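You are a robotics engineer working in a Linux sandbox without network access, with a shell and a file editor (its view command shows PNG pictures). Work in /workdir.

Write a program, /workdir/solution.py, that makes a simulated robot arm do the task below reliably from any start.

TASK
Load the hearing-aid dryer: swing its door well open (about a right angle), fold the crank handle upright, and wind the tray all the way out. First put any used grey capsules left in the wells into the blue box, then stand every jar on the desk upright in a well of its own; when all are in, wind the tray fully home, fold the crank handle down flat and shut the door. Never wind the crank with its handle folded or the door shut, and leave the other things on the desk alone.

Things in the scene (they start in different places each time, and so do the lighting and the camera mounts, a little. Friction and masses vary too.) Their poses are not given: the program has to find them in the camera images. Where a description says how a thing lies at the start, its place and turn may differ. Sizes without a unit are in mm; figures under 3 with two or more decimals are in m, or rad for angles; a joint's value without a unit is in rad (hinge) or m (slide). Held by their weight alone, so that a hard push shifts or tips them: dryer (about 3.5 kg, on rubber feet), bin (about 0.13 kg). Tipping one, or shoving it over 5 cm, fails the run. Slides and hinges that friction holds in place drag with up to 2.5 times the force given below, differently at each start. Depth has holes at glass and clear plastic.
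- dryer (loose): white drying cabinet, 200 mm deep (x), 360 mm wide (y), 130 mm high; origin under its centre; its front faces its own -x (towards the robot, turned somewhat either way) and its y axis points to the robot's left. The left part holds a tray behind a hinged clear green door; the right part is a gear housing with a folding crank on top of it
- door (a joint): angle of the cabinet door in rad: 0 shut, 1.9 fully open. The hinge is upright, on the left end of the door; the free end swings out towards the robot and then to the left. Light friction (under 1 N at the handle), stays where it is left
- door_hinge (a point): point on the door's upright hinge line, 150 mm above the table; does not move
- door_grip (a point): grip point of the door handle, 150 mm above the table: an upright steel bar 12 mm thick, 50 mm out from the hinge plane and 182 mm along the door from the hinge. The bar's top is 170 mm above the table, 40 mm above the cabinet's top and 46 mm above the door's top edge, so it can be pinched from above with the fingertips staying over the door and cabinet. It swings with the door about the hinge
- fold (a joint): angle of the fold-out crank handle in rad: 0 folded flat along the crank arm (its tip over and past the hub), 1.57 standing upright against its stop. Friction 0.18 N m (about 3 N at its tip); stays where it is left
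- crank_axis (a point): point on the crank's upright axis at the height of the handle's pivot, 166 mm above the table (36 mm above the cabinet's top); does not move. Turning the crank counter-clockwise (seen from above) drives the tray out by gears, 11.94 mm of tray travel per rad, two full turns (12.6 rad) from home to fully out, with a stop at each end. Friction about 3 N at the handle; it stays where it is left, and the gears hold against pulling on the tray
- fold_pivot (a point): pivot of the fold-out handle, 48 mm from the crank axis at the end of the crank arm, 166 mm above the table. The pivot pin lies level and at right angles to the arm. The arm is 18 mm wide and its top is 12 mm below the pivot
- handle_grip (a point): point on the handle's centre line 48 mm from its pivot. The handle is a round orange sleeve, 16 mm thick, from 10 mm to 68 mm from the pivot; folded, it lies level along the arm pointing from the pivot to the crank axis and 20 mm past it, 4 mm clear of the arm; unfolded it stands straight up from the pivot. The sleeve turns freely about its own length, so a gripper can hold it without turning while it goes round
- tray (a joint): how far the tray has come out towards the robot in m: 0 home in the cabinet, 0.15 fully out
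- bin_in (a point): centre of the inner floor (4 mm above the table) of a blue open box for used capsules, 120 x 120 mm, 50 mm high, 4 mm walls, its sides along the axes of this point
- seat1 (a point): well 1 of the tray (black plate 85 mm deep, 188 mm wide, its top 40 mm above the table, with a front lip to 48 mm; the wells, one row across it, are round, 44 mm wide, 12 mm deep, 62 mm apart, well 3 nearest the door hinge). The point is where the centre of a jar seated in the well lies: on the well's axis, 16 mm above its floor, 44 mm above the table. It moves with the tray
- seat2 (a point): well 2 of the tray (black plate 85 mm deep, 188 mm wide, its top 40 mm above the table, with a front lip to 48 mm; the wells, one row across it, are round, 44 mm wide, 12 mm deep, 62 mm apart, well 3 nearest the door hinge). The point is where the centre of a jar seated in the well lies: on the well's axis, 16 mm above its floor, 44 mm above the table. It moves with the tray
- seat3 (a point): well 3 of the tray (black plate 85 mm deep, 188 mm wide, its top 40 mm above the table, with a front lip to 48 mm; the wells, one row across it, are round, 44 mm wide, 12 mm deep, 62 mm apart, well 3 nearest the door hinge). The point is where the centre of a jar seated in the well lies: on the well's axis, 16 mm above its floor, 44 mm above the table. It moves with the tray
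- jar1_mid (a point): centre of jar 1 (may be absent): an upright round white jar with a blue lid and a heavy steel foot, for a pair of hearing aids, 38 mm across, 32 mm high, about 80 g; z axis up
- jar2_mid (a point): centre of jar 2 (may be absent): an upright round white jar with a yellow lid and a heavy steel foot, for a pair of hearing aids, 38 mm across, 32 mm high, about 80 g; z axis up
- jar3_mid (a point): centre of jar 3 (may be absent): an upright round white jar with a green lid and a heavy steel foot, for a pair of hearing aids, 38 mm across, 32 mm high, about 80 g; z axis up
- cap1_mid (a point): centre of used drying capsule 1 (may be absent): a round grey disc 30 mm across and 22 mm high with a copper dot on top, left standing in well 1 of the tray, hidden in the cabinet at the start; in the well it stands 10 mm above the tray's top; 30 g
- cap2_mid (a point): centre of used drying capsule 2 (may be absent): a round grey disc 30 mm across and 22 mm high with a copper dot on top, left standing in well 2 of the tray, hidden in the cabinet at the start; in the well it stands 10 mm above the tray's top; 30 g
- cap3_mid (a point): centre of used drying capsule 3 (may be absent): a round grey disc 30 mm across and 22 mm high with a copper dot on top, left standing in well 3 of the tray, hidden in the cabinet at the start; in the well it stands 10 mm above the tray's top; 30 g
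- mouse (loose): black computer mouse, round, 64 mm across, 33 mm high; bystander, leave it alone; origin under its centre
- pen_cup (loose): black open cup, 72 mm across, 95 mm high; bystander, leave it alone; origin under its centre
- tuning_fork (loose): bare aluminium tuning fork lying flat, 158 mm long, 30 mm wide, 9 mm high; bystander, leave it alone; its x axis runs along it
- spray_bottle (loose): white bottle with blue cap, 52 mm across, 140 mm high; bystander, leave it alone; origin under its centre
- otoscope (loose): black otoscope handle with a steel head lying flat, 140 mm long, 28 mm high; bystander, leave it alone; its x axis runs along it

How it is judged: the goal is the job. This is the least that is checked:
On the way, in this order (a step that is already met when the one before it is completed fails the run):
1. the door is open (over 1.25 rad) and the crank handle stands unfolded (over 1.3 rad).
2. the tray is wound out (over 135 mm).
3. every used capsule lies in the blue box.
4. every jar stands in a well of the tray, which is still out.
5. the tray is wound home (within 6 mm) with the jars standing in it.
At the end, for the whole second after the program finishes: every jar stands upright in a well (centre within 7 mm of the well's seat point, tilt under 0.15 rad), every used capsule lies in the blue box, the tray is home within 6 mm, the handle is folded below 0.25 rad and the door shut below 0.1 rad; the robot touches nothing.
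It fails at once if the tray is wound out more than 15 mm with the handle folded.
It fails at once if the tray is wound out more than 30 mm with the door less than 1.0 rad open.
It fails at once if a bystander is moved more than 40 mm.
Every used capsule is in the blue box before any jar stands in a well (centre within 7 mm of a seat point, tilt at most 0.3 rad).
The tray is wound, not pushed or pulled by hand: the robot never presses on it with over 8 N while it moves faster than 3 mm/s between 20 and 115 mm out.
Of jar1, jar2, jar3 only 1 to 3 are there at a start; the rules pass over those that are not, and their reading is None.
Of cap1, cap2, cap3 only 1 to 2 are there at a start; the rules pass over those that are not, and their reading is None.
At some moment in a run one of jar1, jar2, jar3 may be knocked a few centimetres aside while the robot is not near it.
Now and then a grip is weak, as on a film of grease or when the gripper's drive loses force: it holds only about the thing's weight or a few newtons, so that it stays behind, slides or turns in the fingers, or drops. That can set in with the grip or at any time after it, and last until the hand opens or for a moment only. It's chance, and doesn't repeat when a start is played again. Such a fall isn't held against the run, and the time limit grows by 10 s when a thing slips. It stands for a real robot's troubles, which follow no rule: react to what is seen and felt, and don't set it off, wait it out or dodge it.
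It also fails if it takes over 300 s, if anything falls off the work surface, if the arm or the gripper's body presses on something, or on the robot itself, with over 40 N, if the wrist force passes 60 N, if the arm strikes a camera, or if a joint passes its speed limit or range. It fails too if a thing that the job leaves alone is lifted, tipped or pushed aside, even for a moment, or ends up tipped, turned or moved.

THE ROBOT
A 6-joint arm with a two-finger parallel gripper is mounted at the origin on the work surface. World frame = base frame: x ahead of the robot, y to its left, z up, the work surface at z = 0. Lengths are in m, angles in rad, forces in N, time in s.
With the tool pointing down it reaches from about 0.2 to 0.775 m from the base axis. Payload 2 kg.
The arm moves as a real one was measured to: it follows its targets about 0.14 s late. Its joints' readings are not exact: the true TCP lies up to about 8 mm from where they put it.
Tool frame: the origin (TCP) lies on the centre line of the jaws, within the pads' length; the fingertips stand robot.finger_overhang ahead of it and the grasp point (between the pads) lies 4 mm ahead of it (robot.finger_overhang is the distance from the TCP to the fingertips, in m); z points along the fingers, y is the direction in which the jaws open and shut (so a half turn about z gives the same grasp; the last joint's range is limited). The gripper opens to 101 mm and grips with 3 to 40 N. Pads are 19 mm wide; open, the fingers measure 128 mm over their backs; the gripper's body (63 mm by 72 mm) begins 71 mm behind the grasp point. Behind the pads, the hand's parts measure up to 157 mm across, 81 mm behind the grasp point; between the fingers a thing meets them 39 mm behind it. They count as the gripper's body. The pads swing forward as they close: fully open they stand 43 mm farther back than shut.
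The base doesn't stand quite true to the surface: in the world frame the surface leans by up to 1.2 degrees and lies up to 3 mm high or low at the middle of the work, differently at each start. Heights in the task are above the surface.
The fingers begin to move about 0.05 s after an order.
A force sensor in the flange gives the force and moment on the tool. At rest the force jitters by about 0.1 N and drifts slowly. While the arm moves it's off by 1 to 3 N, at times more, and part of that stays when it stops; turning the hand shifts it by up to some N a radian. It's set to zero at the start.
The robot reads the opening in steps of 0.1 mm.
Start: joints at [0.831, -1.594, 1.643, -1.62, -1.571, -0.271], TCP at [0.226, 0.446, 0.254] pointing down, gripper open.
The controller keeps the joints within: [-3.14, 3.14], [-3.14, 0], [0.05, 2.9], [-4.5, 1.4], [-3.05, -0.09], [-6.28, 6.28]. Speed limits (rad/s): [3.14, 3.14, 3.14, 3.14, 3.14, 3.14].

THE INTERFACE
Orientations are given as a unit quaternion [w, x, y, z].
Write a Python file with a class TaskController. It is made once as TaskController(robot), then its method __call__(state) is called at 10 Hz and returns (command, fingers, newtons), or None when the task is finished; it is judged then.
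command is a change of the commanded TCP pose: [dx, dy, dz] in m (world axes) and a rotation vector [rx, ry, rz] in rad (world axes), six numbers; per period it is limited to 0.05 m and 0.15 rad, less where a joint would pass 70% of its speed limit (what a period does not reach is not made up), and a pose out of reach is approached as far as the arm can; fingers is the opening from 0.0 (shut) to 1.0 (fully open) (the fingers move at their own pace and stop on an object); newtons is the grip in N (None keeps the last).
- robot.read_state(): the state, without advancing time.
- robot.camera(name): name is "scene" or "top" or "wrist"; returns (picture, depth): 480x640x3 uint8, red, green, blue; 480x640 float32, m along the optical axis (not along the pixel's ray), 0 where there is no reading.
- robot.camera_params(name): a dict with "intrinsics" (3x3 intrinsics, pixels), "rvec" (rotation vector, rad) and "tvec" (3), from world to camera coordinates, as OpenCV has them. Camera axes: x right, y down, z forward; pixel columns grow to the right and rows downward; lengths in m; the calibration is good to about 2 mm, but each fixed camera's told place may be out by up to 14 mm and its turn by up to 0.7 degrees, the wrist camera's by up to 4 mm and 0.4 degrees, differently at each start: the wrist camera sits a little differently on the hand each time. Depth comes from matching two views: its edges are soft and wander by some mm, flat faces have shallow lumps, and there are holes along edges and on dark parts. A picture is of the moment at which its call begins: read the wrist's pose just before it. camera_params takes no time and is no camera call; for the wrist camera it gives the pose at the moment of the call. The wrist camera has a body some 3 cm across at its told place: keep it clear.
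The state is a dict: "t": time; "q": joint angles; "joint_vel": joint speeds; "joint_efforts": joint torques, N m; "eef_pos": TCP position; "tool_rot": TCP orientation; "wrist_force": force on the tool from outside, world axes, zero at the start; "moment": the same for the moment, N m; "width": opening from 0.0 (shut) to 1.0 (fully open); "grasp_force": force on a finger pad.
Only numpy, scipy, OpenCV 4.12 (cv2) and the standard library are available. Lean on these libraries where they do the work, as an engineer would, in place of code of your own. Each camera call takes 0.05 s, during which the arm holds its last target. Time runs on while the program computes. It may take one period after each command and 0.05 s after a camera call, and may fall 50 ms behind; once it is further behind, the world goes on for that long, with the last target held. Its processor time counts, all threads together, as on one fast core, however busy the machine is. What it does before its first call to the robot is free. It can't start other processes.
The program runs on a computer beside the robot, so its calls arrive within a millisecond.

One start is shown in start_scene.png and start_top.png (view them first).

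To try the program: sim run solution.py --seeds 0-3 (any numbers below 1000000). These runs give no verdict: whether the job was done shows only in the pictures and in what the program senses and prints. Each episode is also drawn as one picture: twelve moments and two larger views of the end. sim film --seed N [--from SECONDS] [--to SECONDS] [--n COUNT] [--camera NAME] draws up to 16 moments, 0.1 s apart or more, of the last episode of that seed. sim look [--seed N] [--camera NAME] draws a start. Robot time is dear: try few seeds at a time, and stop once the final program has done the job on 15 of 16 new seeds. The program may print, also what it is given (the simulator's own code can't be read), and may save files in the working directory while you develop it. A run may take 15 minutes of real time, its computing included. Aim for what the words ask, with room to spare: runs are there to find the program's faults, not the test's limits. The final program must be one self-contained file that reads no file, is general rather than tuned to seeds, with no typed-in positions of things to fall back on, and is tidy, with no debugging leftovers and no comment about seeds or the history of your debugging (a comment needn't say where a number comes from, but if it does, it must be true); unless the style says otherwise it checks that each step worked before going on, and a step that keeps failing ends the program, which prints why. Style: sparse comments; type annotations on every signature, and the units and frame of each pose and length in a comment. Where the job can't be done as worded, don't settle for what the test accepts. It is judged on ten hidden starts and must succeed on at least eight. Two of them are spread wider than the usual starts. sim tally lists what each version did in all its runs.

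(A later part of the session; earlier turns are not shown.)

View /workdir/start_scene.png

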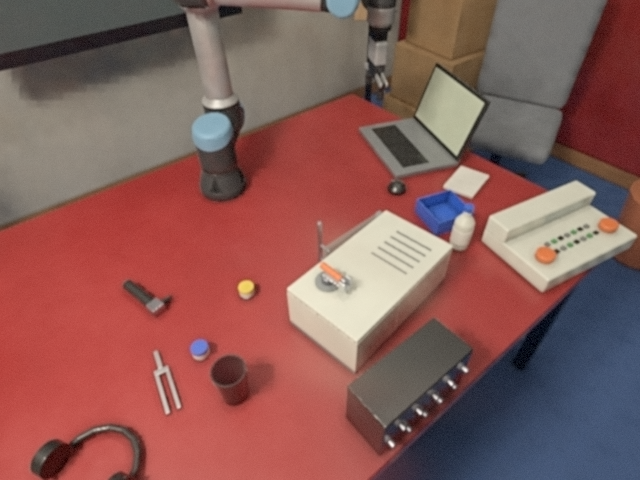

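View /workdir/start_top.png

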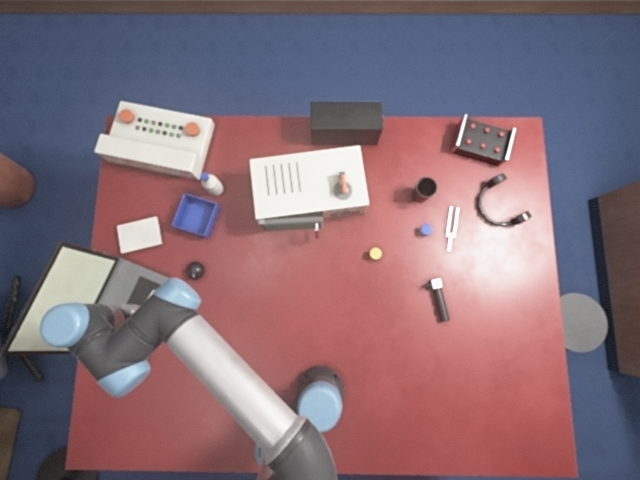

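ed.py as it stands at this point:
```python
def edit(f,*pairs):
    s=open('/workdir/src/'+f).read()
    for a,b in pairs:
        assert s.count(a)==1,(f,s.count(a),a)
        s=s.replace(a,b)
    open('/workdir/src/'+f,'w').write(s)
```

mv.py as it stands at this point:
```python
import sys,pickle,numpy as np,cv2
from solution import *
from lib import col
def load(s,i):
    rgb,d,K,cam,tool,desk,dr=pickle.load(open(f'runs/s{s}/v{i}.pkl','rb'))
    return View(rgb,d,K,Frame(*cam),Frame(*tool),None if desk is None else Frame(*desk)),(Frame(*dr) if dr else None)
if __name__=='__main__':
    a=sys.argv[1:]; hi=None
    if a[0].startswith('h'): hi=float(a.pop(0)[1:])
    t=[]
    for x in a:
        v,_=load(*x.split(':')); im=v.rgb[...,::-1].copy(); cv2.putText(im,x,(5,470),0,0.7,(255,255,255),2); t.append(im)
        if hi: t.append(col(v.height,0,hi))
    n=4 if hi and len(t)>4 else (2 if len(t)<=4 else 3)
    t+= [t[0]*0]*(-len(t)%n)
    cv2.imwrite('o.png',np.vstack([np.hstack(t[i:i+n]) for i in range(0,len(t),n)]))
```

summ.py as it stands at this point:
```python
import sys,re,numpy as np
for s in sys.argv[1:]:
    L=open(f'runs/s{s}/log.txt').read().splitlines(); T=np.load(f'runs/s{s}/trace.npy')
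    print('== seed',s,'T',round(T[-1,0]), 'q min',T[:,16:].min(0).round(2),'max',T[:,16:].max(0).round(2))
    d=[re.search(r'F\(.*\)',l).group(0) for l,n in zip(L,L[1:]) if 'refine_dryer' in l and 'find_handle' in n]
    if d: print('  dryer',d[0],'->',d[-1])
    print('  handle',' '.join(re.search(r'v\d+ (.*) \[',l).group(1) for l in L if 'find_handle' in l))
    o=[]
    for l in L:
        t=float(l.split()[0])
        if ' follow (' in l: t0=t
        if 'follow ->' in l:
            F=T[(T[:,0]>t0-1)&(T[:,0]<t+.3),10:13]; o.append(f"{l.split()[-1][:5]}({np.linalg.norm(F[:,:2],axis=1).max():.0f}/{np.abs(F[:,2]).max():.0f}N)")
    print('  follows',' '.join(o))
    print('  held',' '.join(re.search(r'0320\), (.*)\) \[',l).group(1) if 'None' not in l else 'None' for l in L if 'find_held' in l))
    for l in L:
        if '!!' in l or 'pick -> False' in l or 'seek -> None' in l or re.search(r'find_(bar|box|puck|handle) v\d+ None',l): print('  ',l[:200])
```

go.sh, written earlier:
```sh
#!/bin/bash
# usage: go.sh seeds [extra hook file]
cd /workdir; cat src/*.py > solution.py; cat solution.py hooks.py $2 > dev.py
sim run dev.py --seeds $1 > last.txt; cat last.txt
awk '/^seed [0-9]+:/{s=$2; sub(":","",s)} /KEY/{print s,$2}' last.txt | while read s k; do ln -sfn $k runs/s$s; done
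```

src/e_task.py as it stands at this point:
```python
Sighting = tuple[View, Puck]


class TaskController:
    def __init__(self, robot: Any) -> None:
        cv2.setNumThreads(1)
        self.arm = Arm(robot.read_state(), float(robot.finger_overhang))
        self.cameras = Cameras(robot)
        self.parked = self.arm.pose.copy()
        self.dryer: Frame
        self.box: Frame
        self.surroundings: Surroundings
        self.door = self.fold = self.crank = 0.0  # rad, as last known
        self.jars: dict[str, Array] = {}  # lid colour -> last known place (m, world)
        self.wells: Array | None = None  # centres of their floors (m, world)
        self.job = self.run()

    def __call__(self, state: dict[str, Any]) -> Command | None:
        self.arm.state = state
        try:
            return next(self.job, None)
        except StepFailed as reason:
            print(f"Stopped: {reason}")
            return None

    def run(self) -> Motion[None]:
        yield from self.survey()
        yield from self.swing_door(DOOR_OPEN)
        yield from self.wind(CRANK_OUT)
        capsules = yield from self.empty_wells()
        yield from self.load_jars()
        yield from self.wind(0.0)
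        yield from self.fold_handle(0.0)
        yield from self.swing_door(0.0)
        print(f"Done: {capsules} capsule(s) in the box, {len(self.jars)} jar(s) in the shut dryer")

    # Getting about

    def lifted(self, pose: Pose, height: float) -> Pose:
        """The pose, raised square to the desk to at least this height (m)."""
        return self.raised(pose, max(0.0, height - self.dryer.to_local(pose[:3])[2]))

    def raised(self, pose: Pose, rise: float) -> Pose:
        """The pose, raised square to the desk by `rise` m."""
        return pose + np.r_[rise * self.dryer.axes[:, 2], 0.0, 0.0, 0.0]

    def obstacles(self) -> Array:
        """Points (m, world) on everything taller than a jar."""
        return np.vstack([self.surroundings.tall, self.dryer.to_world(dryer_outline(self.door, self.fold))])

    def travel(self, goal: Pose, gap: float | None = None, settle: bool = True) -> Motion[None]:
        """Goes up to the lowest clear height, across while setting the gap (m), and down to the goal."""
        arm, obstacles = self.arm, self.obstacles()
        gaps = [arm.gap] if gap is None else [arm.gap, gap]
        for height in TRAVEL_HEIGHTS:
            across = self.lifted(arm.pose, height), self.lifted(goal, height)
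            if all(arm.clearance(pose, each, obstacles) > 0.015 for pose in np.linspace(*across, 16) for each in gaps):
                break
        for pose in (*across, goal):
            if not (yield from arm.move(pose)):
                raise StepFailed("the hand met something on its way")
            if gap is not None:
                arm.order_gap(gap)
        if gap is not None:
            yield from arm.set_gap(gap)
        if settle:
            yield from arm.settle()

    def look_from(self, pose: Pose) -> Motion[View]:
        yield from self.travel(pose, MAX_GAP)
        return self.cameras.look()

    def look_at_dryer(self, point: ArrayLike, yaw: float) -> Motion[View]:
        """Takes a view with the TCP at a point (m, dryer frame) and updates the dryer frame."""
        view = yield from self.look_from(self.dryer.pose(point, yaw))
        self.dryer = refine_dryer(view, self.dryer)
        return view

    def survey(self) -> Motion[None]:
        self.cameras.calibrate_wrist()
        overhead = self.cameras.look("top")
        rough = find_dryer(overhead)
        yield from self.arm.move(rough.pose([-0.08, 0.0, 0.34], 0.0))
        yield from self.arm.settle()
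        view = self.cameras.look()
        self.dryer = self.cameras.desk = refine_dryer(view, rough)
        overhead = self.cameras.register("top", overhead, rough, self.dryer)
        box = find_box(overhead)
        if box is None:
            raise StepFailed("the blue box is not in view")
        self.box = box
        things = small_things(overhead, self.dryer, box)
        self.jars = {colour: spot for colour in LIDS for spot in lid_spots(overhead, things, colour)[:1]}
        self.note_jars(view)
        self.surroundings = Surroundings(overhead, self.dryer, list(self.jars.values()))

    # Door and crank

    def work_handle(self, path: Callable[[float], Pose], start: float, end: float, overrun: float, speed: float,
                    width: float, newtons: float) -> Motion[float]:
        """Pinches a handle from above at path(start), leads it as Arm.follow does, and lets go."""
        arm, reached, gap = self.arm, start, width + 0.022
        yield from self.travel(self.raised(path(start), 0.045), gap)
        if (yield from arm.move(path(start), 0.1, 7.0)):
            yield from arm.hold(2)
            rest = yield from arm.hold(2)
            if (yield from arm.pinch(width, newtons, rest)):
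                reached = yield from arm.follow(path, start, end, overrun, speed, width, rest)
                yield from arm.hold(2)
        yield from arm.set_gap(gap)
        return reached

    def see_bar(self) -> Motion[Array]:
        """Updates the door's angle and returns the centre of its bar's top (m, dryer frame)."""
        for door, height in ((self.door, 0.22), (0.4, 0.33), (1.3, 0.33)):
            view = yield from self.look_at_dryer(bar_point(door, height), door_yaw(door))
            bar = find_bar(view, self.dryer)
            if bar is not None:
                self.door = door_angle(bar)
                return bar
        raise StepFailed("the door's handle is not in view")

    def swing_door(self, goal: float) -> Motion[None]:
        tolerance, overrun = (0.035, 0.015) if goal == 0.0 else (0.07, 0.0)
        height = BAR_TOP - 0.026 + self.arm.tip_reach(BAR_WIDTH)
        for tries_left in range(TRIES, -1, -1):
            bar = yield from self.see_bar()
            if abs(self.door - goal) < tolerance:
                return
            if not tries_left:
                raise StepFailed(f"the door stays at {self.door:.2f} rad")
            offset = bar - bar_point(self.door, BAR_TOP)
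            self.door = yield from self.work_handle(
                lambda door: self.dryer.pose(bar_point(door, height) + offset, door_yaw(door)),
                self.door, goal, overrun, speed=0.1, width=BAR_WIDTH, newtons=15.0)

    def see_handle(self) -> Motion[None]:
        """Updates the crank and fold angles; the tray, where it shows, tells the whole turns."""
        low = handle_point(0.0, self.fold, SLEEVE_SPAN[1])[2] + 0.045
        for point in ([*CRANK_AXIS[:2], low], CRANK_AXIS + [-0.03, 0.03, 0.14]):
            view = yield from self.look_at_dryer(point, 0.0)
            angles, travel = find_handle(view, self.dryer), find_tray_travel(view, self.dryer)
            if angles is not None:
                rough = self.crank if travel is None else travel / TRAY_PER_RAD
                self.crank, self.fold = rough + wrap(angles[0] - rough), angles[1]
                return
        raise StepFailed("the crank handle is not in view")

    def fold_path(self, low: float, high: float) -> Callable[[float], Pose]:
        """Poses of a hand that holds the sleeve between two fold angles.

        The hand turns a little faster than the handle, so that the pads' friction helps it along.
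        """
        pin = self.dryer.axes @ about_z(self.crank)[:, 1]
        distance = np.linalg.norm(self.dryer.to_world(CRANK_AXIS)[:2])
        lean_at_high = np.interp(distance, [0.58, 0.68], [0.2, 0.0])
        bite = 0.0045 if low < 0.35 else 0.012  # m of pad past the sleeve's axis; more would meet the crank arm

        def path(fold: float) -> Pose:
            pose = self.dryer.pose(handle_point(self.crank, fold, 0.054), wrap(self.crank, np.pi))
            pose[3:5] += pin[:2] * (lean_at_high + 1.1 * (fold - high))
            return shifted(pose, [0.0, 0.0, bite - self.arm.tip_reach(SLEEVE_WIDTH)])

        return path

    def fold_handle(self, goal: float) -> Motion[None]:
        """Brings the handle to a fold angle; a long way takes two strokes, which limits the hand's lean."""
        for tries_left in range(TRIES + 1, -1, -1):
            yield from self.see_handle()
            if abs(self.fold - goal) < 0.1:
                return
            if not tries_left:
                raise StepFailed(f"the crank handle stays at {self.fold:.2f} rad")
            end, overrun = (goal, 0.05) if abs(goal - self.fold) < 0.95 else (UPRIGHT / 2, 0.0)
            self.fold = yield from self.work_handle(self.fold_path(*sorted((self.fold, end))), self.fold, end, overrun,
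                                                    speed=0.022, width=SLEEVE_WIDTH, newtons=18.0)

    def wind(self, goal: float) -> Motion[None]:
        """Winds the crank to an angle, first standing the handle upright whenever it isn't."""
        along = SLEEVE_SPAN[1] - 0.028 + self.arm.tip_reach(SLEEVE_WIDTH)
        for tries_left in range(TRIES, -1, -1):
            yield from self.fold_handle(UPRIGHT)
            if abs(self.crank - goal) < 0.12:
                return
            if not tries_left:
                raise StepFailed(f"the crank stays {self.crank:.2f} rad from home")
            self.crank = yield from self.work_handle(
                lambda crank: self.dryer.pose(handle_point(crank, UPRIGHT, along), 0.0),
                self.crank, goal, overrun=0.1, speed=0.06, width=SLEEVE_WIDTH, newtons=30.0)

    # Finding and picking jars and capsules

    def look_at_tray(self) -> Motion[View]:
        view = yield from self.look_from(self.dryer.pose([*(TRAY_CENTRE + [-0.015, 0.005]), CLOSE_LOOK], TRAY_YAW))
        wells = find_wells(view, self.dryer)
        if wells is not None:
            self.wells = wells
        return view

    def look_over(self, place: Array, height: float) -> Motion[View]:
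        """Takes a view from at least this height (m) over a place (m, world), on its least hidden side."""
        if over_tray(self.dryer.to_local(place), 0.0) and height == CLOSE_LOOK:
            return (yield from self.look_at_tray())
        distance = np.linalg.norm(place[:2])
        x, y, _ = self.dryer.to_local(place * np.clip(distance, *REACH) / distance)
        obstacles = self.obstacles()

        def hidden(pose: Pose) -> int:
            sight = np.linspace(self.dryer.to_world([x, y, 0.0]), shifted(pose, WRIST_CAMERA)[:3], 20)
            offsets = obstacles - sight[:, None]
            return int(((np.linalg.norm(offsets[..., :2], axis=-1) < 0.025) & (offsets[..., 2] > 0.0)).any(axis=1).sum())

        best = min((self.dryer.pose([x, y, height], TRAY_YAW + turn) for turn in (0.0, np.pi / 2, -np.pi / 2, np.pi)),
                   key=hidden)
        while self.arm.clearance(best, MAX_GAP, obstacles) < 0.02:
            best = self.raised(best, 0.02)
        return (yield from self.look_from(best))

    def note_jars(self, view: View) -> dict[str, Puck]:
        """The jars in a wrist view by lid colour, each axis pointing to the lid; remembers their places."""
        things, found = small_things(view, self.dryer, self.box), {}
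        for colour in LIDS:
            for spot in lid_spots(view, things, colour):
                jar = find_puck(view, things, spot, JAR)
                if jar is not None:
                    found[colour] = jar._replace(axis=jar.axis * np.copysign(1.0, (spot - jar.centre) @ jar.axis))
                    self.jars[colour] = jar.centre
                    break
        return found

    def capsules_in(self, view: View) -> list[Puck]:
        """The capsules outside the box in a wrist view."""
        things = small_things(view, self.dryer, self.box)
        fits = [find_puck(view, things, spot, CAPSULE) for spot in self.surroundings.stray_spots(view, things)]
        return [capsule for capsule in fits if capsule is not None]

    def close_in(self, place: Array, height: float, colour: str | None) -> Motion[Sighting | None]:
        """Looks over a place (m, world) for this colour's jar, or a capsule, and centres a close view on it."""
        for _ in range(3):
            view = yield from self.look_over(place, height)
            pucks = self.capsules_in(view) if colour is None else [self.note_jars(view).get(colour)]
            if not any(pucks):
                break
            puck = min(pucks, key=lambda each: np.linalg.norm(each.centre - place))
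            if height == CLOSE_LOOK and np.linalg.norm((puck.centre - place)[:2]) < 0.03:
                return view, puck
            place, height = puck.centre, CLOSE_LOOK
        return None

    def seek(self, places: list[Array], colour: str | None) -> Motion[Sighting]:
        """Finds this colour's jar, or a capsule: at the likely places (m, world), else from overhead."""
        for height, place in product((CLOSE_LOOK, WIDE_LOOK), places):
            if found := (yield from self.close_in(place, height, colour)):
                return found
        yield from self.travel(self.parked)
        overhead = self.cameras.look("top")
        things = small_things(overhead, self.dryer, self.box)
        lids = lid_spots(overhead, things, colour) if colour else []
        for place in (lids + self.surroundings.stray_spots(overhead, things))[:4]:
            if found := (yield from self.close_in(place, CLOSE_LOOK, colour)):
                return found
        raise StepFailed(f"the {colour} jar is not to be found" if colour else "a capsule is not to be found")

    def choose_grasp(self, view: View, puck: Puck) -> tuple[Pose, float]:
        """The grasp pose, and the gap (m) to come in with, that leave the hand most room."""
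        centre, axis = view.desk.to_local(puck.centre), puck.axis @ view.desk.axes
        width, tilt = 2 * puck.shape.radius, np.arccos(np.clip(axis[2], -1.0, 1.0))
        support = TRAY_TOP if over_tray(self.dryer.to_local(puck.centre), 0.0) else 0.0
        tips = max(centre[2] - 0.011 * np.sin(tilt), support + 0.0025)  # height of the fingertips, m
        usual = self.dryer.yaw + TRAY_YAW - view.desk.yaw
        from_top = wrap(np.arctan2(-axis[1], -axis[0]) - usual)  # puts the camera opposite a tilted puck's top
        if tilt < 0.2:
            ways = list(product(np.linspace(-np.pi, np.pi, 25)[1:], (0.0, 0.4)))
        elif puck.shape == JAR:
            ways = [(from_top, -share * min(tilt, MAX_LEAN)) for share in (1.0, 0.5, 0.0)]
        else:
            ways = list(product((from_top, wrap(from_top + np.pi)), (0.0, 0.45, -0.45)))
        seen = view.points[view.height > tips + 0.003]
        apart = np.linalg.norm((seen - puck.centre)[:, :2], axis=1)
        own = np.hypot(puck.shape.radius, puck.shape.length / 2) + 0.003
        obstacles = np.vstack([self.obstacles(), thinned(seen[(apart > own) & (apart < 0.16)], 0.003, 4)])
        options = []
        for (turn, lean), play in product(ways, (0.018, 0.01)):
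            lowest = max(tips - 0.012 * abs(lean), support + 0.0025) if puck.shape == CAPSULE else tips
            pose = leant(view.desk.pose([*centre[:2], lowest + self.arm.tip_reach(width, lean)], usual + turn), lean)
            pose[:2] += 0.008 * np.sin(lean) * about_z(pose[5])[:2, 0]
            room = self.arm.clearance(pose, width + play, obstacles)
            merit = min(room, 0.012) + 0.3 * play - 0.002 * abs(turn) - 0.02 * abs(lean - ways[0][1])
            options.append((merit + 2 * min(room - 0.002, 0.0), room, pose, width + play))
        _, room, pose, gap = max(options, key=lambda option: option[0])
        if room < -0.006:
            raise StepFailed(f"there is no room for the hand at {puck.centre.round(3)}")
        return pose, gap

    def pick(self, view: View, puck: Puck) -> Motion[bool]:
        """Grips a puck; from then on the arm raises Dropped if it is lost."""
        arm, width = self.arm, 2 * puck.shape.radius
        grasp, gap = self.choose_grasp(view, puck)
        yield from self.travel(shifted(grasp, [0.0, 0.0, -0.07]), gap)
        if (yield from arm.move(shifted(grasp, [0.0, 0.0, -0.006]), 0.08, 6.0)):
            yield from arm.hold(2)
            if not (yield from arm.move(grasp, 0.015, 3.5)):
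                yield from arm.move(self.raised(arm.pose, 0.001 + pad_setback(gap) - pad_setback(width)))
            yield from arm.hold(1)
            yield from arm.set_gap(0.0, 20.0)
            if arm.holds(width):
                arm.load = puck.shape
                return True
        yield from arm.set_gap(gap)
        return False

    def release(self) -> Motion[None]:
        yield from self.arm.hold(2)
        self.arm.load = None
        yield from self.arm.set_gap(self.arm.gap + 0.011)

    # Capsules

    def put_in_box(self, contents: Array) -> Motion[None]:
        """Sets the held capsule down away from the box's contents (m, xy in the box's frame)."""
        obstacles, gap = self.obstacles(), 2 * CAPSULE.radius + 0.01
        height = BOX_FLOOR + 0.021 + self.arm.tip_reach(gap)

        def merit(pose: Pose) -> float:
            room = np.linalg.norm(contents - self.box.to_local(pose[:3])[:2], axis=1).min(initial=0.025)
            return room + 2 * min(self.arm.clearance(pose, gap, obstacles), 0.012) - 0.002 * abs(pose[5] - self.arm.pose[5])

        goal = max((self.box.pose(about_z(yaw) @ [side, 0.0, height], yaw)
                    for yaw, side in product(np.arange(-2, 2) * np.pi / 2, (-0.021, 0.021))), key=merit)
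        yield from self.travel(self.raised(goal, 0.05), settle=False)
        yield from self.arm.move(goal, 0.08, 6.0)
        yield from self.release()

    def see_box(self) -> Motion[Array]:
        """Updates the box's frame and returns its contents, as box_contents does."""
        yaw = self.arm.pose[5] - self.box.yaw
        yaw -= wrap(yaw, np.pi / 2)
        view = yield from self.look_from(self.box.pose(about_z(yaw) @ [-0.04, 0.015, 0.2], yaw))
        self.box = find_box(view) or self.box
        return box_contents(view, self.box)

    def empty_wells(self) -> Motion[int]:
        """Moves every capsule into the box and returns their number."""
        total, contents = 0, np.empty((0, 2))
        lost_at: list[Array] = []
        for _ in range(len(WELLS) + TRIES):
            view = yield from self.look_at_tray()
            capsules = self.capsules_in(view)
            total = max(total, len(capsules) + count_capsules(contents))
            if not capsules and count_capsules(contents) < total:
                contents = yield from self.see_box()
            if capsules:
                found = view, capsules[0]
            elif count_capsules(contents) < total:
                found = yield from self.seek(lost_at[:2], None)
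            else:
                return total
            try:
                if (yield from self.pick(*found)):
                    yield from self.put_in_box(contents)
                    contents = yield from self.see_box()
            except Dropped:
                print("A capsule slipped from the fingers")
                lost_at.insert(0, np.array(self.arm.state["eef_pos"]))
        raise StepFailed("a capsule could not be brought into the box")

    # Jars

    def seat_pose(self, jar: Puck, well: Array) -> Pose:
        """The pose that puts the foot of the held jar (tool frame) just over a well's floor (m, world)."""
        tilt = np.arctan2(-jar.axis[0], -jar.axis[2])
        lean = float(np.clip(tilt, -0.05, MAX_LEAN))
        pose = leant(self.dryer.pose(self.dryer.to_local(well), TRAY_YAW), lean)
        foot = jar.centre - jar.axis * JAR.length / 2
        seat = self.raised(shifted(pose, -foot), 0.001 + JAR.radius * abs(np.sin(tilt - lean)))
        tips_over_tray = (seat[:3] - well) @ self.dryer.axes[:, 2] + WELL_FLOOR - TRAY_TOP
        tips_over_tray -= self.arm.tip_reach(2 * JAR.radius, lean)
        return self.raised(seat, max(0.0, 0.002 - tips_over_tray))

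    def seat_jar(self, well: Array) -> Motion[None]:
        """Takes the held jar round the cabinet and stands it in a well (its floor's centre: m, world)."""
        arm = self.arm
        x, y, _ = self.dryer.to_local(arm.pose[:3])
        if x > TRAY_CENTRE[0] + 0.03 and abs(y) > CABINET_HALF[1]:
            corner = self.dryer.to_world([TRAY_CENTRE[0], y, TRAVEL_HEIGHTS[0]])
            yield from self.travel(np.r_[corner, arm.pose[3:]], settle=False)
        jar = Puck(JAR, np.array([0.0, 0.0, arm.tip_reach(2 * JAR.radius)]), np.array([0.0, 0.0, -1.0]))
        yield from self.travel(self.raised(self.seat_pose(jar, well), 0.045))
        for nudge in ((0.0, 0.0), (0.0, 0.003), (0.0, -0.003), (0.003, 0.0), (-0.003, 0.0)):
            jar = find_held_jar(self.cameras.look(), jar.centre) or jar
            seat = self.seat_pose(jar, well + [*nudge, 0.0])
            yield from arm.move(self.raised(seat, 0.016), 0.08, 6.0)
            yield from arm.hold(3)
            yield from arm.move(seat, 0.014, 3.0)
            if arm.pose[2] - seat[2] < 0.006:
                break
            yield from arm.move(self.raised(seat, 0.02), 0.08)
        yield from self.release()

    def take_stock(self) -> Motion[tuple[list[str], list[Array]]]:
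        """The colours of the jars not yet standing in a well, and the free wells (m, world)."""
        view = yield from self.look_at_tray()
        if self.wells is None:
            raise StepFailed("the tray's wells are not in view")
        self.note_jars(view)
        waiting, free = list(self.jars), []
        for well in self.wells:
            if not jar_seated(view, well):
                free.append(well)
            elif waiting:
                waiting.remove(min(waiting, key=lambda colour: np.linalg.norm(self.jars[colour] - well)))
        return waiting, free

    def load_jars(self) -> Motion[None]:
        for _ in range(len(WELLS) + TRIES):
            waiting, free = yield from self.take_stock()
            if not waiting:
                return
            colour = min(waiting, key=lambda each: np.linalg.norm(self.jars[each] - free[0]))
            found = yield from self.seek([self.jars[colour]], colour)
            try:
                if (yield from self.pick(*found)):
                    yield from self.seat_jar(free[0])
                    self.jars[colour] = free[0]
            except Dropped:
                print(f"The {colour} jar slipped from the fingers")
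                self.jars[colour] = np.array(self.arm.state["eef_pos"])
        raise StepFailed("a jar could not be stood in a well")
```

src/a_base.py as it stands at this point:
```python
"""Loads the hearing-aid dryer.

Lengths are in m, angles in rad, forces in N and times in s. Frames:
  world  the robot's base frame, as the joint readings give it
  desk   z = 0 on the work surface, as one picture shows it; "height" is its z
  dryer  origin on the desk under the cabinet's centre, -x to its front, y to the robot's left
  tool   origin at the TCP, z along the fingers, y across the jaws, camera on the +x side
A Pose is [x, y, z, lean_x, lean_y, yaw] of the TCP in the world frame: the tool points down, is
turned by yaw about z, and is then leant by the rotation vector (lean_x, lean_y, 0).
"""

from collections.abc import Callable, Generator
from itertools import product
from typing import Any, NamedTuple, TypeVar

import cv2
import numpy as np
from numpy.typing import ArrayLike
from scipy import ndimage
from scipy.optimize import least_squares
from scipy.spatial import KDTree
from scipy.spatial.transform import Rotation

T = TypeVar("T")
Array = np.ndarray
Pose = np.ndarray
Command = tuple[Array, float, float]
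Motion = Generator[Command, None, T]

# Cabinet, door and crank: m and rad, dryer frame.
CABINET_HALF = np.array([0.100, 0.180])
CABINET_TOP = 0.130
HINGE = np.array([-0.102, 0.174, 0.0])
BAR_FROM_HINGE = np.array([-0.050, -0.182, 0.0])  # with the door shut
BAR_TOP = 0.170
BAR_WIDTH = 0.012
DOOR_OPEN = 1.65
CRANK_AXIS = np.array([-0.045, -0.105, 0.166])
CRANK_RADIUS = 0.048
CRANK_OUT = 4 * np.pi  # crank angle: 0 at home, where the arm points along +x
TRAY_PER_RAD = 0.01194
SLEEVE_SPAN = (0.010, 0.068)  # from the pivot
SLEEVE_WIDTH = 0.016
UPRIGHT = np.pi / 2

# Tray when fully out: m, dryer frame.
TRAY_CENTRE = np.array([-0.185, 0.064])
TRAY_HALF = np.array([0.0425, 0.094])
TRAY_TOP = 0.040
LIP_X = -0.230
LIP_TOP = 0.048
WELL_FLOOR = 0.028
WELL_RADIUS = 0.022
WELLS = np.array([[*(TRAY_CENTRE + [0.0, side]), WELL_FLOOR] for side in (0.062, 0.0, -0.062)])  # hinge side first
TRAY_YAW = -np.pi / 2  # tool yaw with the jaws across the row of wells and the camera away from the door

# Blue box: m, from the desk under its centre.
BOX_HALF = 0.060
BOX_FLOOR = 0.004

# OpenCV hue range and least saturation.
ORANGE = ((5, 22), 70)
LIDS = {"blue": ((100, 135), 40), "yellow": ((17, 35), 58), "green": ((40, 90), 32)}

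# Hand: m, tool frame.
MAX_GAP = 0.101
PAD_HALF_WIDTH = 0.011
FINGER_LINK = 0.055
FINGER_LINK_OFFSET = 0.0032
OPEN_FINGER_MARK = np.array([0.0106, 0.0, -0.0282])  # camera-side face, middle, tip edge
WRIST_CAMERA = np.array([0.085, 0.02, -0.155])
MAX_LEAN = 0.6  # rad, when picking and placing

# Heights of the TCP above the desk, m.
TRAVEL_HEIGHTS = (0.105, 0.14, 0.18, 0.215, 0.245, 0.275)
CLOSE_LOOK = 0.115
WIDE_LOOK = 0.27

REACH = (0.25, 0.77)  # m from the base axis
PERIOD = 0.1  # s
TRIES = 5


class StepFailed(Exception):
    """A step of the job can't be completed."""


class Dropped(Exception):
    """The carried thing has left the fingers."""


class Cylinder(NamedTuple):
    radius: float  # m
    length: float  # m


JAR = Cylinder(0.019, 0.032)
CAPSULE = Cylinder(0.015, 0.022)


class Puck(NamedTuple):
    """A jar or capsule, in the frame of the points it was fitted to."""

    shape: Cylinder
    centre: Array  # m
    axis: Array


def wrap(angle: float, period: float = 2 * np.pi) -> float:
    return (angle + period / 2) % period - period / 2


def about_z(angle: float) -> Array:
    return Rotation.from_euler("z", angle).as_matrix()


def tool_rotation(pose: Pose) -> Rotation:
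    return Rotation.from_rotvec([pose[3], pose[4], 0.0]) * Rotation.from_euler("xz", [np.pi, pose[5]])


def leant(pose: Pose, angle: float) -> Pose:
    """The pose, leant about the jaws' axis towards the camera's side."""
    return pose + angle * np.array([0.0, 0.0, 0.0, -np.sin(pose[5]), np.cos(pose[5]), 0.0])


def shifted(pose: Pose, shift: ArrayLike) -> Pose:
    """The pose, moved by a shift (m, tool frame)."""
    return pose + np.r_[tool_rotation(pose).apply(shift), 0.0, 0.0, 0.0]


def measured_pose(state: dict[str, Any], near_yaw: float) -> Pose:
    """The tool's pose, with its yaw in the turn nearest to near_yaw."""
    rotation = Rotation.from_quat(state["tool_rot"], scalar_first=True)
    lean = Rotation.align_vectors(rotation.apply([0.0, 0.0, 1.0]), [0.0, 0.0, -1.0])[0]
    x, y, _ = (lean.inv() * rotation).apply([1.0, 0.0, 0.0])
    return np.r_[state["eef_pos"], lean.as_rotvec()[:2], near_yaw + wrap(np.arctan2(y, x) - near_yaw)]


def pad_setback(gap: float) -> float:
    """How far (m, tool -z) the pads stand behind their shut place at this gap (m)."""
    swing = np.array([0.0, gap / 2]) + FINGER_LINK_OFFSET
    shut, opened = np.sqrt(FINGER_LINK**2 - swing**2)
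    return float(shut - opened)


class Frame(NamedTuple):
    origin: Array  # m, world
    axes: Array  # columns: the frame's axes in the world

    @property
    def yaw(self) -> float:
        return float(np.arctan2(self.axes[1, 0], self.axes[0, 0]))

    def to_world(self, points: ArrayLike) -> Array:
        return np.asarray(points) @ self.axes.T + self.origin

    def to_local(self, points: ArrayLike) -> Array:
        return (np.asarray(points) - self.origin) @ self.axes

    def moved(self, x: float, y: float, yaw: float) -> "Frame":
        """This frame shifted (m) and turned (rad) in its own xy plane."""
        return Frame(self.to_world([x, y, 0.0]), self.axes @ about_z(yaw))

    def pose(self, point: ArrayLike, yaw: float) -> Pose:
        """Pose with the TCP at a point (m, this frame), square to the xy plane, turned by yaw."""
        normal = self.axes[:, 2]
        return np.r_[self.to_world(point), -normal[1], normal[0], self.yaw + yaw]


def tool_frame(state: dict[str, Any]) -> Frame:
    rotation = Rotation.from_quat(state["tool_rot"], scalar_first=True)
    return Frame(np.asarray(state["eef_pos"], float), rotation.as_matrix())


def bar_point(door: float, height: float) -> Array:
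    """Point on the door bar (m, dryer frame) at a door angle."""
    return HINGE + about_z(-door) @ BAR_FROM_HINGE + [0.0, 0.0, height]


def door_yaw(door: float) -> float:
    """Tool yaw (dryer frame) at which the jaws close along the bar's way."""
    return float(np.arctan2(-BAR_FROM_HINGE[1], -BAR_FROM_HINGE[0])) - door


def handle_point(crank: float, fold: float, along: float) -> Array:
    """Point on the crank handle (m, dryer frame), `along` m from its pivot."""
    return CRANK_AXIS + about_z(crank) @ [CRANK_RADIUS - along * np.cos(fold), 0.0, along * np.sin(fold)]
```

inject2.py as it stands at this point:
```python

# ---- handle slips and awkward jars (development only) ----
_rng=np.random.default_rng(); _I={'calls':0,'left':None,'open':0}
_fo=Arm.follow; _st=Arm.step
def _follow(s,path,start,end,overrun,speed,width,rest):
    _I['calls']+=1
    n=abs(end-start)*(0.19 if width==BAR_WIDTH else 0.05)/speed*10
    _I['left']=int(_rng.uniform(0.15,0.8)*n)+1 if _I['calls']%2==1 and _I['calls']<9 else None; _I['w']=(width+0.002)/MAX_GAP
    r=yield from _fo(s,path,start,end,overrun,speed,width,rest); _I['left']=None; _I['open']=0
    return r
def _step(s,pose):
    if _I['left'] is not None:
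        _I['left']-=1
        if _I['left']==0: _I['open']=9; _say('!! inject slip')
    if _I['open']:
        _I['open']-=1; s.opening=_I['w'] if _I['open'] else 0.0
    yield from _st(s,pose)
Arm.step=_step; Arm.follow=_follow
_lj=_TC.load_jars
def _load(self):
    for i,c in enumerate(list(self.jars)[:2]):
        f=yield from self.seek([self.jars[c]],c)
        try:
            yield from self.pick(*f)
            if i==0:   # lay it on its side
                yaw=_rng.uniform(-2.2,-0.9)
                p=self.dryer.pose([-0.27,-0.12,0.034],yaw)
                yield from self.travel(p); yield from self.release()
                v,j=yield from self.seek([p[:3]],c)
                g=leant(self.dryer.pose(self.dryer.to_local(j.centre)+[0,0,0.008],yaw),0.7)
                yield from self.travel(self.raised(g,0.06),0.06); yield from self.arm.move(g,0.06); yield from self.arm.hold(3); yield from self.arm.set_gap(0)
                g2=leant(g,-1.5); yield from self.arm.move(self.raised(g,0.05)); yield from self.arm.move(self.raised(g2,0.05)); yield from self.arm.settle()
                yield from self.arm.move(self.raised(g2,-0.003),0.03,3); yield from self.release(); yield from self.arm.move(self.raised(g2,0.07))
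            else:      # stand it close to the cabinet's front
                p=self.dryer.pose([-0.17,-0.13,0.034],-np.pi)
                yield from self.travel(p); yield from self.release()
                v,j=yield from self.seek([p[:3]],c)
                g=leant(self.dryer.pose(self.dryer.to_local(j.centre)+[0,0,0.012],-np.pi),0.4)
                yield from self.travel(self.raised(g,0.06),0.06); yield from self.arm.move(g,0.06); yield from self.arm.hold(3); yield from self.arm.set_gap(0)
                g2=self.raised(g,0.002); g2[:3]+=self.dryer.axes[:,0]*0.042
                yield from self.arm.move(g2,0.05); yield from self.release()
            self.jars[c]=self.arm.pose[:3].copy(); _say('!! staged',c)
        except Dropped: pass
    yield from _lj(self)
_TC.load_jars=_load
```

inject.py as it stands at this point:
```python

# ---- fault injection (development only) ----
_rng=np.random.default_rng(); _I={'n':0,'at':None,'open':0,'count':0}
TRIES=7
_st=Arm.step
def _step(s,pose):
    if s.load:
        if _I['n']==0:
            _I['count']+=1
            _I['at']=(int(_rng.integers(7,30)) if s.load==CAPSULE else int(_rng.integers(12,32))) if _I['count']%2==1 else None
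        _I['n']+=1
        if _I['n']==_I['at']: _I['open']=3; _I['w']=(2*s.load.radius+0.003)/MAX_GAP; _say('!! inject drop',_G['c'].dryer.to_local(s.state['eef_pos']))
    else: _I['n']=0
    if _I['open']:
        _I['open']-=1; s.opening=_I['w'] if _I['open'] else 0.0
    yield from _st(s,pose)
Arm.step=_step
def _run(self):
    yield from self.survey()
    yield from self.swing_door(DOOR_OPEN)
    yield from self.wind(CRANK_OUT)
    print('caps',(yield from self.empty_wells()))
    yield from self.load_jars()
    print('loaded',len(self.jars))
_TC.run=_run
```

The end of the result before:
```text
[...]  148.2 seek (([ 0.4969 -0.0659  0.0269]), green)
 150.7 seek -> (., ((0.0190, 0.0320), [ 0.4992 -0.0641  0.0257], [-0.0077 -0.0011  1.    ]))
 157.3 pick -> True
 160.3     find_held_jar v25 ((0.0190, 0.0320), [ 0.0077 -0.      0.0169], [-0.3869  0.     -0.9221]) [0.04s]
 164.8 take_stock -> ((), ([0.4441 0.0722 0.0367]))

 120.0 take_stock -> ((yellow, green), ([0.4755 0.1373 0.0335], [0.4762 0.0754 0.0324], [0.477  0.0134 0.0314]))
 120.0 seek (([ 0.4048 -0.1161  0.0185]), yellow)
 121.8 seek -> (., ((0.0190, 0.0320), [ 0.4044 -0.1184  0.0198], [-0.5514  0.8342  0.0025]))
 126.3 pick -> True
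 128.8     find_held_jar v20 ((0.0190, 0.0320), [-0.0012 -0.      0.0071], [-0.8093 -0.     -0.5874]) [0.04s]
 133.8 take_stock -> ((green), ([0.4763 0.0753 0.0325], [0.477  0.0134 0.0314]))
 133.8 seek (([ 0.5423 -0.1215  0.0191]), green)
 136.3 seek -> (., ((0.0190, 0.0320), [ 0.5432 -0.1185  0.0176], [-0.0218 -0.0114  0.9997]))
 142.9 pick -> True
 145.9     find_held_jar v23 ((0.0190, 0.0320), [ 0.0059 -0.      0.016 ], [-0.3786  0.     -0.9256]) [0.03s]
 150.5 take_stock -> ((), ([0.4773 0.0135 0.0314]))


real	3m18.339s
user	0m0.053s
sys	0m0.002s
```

```bash
cd /workdir; python3 - <<'E'
from ed import edit
edit('e_task.py',('''            options.append((merit + 2 * min(room - 0.002, 0.0), room, pose, width + play))
''','''            wrist = np.linalg.norm(shifted(pose, [0.0, 0.0, -WRIST_TO_TCP])[:2])
            merit += 2 * min(room - 0.002, 0.0) - 0.5 * abs(wrist - np.clip(wrist, *REACH))
            options.append((merit, room, pose, width + play))
'''))
edit('a_base.py',("MAX_LEAN =","WRIST_TO_TCP = 0.314\nMAX_LEAN ="))
E
python3 mv.py 4:21 4:22 4:23 4:24 4:25 4:26
cat > inject3.py <<'E'

# ---- fault injection (development only) ----
_rng=np.random.default_rng(); _I={'n':0,'at':None,'open':0,'count':0,'left':None,'seen':set()}
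TRIES=7
_st=Arm.step; _fo=Arm.follow
def _follow(s,path,start,end,overrun,speed,width,rest):
    n=abs(end-start)*(0.19 if width==BAR_WIDTH else 0.05)/speed*10
    if speed>0.05 and speed not in _I['seen']: _I['seen'].add(speed); _I['left']=int(_rng.uniform(0.15,0.7)*n)+1; _I['w']=(width+0.012)/MAX_GAP
    r=yield from _fo(s,path,start,end,overrun,speed,width,rest); _I['left']=None; _I['open']=0
    return r
def _step(s,pose):
    if _I['left'] is not None:
        _I['left']-=1
        if _I['left']==0: _I['open']=6; _say('!! inject slip')
    if s.load:
        if _I['n']==0:
            _I['count']+=1
            _I['at']=int(_rng.integers(9,19)) if _I['count']<=2 else None
        _I['n']+=1
        if _I['n']==_I['at']: _I['open']=3; _I['w']=(2*s.load.radius+0.003)/MAX_GAP; _say('!! inject drop',_G['c'].dryer.to_local(s.state['eef_pos']))
    else: _I['n']=0
    if _I['open']:
        _I['open']-=1; s.opening=_I['w'] if _I['open'] else 0.0
    yield from _st(s,pose)
Arm.step=_step; Arm.follow=_follow
def _run(self):
    yield from self.survey()
    yield from self.swing_door(DOOR_OPEN)
    yield from self.wind(CRANK_OUT)
    print('caps',(yield from self.empty_wells()))
_TC.run=_run
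E
time ./go.sh 10-13 inject3.py; python3 summ.py 10 11 12 13;  for s in 10 11 12 13; do sed -n '/empty_wells ()/,$p' runs/s$s/log.txt | grep -E 'seek|pick |choose|held|stock ->|!!' | cut -c1-150; echo; done
```

View /workdir/o.png

```text
seed 10: ran (126.49 s, 1.04 s of it while the program computed)
  peaks (forces smoothed over 0.04 s; joint_speed as a share of its limit): {'wrist_N': 8.09, 'joint_speed': 0.56}
  printed:
    KEY 121209
    A capsule slipped from the fingers
    A capsule slipped from the fingers
    caps 2
seed 11: ran (99.42 s, 0.72 s of it while the program computed)
  peaks (forces smoothed over 0.04 s; joint_speed as a share of its limit): {'wrist_N': 8.92, 'joint_speed': 0.59}
  printed:
    KEY 80452
    A capsule slipped from the fingers
    A capsule slipped from the fingers
    caps 2
seed 12: ran (77.9 s, 0.55 s of it while the program computed)
  peaks (forces smoothed over 0.04 s; joint_speed as a share of its limit): {'wrist_N': 7.11, 'joint_speed': 0.61}
  printed:
    KEY 79266
    A capsule slipped from the fingers
    Stopped: there is no room for the hand at [0.558 0.012 0.023]
seed 13: ran (106.57 s, 0.62 s of it while the program computed)
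  peaks (forces smoothed over 0.04 s; joint_speed as a share of its limit): {'wrist_N': 9.95, 'joint_speed': 0.64}
  printed:
    KEY 265215
    A capsule slipped from the fingers
    A capsule slipped from the fingers
    caps 1
seed 10 drawn, picture: /workdir/pics/film_27_10.png
seed 11 drawn, picture: /workdir/pics/film_27_11.png
seed 12 drawn, picture: /workdir/pics/film_27_12.png
seed 13 drawn, picture: /workdir/pics/film_27_13.png
4 run
== seed 10 T 125 q min [-0.7  -1.99  0.96 -2.77 -1.84 -1.85] max [ 0.83 -1.08  2.39 -1.35 -1.09  3.93]
  dryer F([ 0.6396 -0.0256  0.0048],0.1451) -> F([ 0.6399 -0.0253  0.0047],0.1440)
  handle (-0.0394, 0.0859) (-0.0484, 0.8205) (-0.0209, 1.5479) (-0.8230, 1.5623) (-0.0239, 1.5474)
  follows 0.208(2/2N) 1.656(6/3N) 0.798(5/5N) 1.561(5/5N) 5.541(6/5N) 12.63(8/4N)
  held 
      9.9 !! inject slip
     48.7 !! inject slip
     73.8 !! inject drop [-0.1687  0.0653  0.215 ]
     80.7 !! inject drop [-0.1734  0.1623  0.1801]
== seed 11 T 98 q min [-0.52 -1.86  0.99 -2.88 -1.62 -1.48] max [ 0.83 -1.1   2.29 -1.33 -1.3   3.17]
  dryer F([0.6517 0.0193 0.0033],-0.0534) -> F([0.6519 0.019  0.0034],-0.0518)
  handle (-0.0239, 0.0108) (-0.0264, 0.8203) (-0.0024, 1.5570) (2.9491, 1.5972) (-0.0071, 1.5470)
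  follows 0.897(3/6N) 1.656(3/3N) 0.797(7/6N) 1.574(10/7N) 2.935(5/4N) 12.63(7/4N)
  held 
     10.7 !! inject slip
     46.4 !! inject slip
     73.2 !! inject drop [-0.1849  0.0416  0.18  ]
     80.8 !! inject drop [-0.1798  0.2232  0.1802]
== seed 12 T 76 q min [-0.44 -1.75  0.98 -2.88 -1.59 -1.43] max [ 0.83 -1.1   2.15 -1.39 -1.33  3.32]
  dryer F([0.6915 0.0315 0.011 ],-0.0646) -> F([0.6917 0.0318 0.011 ],-0.0636)
  handle (-0.0244, 0.1228) (-0.0195, 0.8194) (-0.0008, 1.5395) (1.8714, 1.5755) (-0.0061, 1.5377)
  follows 0.835(2/4N) 1.655(3/3N) 0.798(4/6N) 1.554(8/7N) 8.311(6/5N) 12.63(7/4N)
  held 
     10.8 !! inject slip
     50.6 !! inject slip
     73.5 !! inject drop [-0.1569  0.1269  0.1802]
== seed 13 T 105 q min [-0.5  -1.73  0.85 -2.86 -1.59 -1.41] max [ 0.83 -0.91  2.22 -1.32 -1.12  3.34]
  dryer F([ 0.6744 -0.0192  0.0048],-0.1822) -> F([ 0.6746 -0.0193  0.005 ],-0.1814)
  handle (-0.0571, 0.0542) (-0.0678, 0.8221) (-0.0357, 1.5353) (-0.1613, 1.5319) (-0.0323, 1.5344)
  follows 0.342(7/7N) 1.653(8/3N) 0.800(6/7N) 1.574(9/8N) 6.151(6/4N) 12.64(6/4N)
  held 
     10.2 !! inject slip
     49.3 !! inject slip
     73.5 !! inject drop [-0.1858  0.1166  0.1801]
     81.7 !! inject drop [-0.1816  0.2438  0.215 ]
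  67.7 pick (., ((0.0150, 0.0220), [ 0.4531 -0.05    0.0459], [ 0.0039 -0.002   1.    ]))
  72.2 pick -> True
  73.8 !! inject drop [-0.1687  0.0653  0.215 ]
  75.7 pick (., ((0.0150, 0.0220), [0.4339 0.0729 0.0465], [-0.0057  0.0003  1.    ]))
  79.5 pick -> True
  80.7 !! inject drop [-0.1734  0.1623  0.1801]
  83.5 pick (., ((0.0150, 0.0220), [ 0.5144 -0.0285  0.0181], [0.036  0.0123 0.9993]))
  89.0 pick -> True
 101.2 seek (([0.4736 0.2058 0.1867], [0.4798 0.1151 0.2208]), None)
 107.0 seek -> (., ((0.0150, 0.0220), [0.4231 0.163  0.0227], [-0.5819 -0.8126  0.0321]))
 107.0 pick (., ((0.0150, 0.0220), [0.4231 0.163  0.0227], [-0.5819 -0.8126  0.0321]))
 116.0 pick -> True

  67.4 pick (., ((0.0150, 0.0220), [0.4629 0.0367 0.0409], [-0.0172  0.0037  0.9998]))
  72.0 pick -> True
  73.2 !! inject drop [-0.1849  0.0416  0.18  ]
  75.7 pick (., ((0.0150, 0.0220), [0.4702 0.1577 0.0404], [0.0006 0.0168 0.9999]))
  79.5 pick -> True
  80.8 !! inject drop [-0.1798  0.2232  0.1802]
  83.8 pick (., ((0.0150, 0.0220), [0.5247 0.1036 0.0133], [0.0195 0.0018 0.9998]))
  89.8 pick -> True

  67.3 pick (., ((0.0150, 0.0220), [0.5044 0.0461 0.0462], [-0.0107  0.0299  0.9995]))
  71.8 pick -> True
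  73.5 !! inject drop [-0.1569  0.1269  0.1802]
  76.5 pick (., ((0.0150, 0.0220), [0.5582 0.012  0.0233], [-0.1397  0.9902  0.0008]))

  67.7 pick (., ((0.0150, 0.0220), [0.5003 0.0814 0.0453], [-0.0013  0.0073  1.    ]))
  72.2 pick -> True
  73.5 !! inject drop [-0.1858  0.1166  0.1801]
  76.3 pick (., ((0.0150, 0.0220), [0.5245 0.1723 0.0571], [0.06   0.3217 0.9449]))
  80.2 pick -> True
  81.7 !! inject drop [-0.1816  0.2438  0.215 ]
  87.5 seek (([0.5593 0.3667 0.219 ], [0.5359 0.2248 0.184 ]), None)
  91.1 seek -> (., ((0.0150, 0.0220), [0.5291 0.2567 0.018 ], [-0.0219 -0.0003  0.9998]))
  91.1 pick (., ((0.0150, 0.0220), [0.5291 0.2567 0.018 ], [-0.0219 -0.0003  0.9998]))
  97.3 pick -> True


real	1m48.865s
user	0m0.042s
sys	0m0.011s
```

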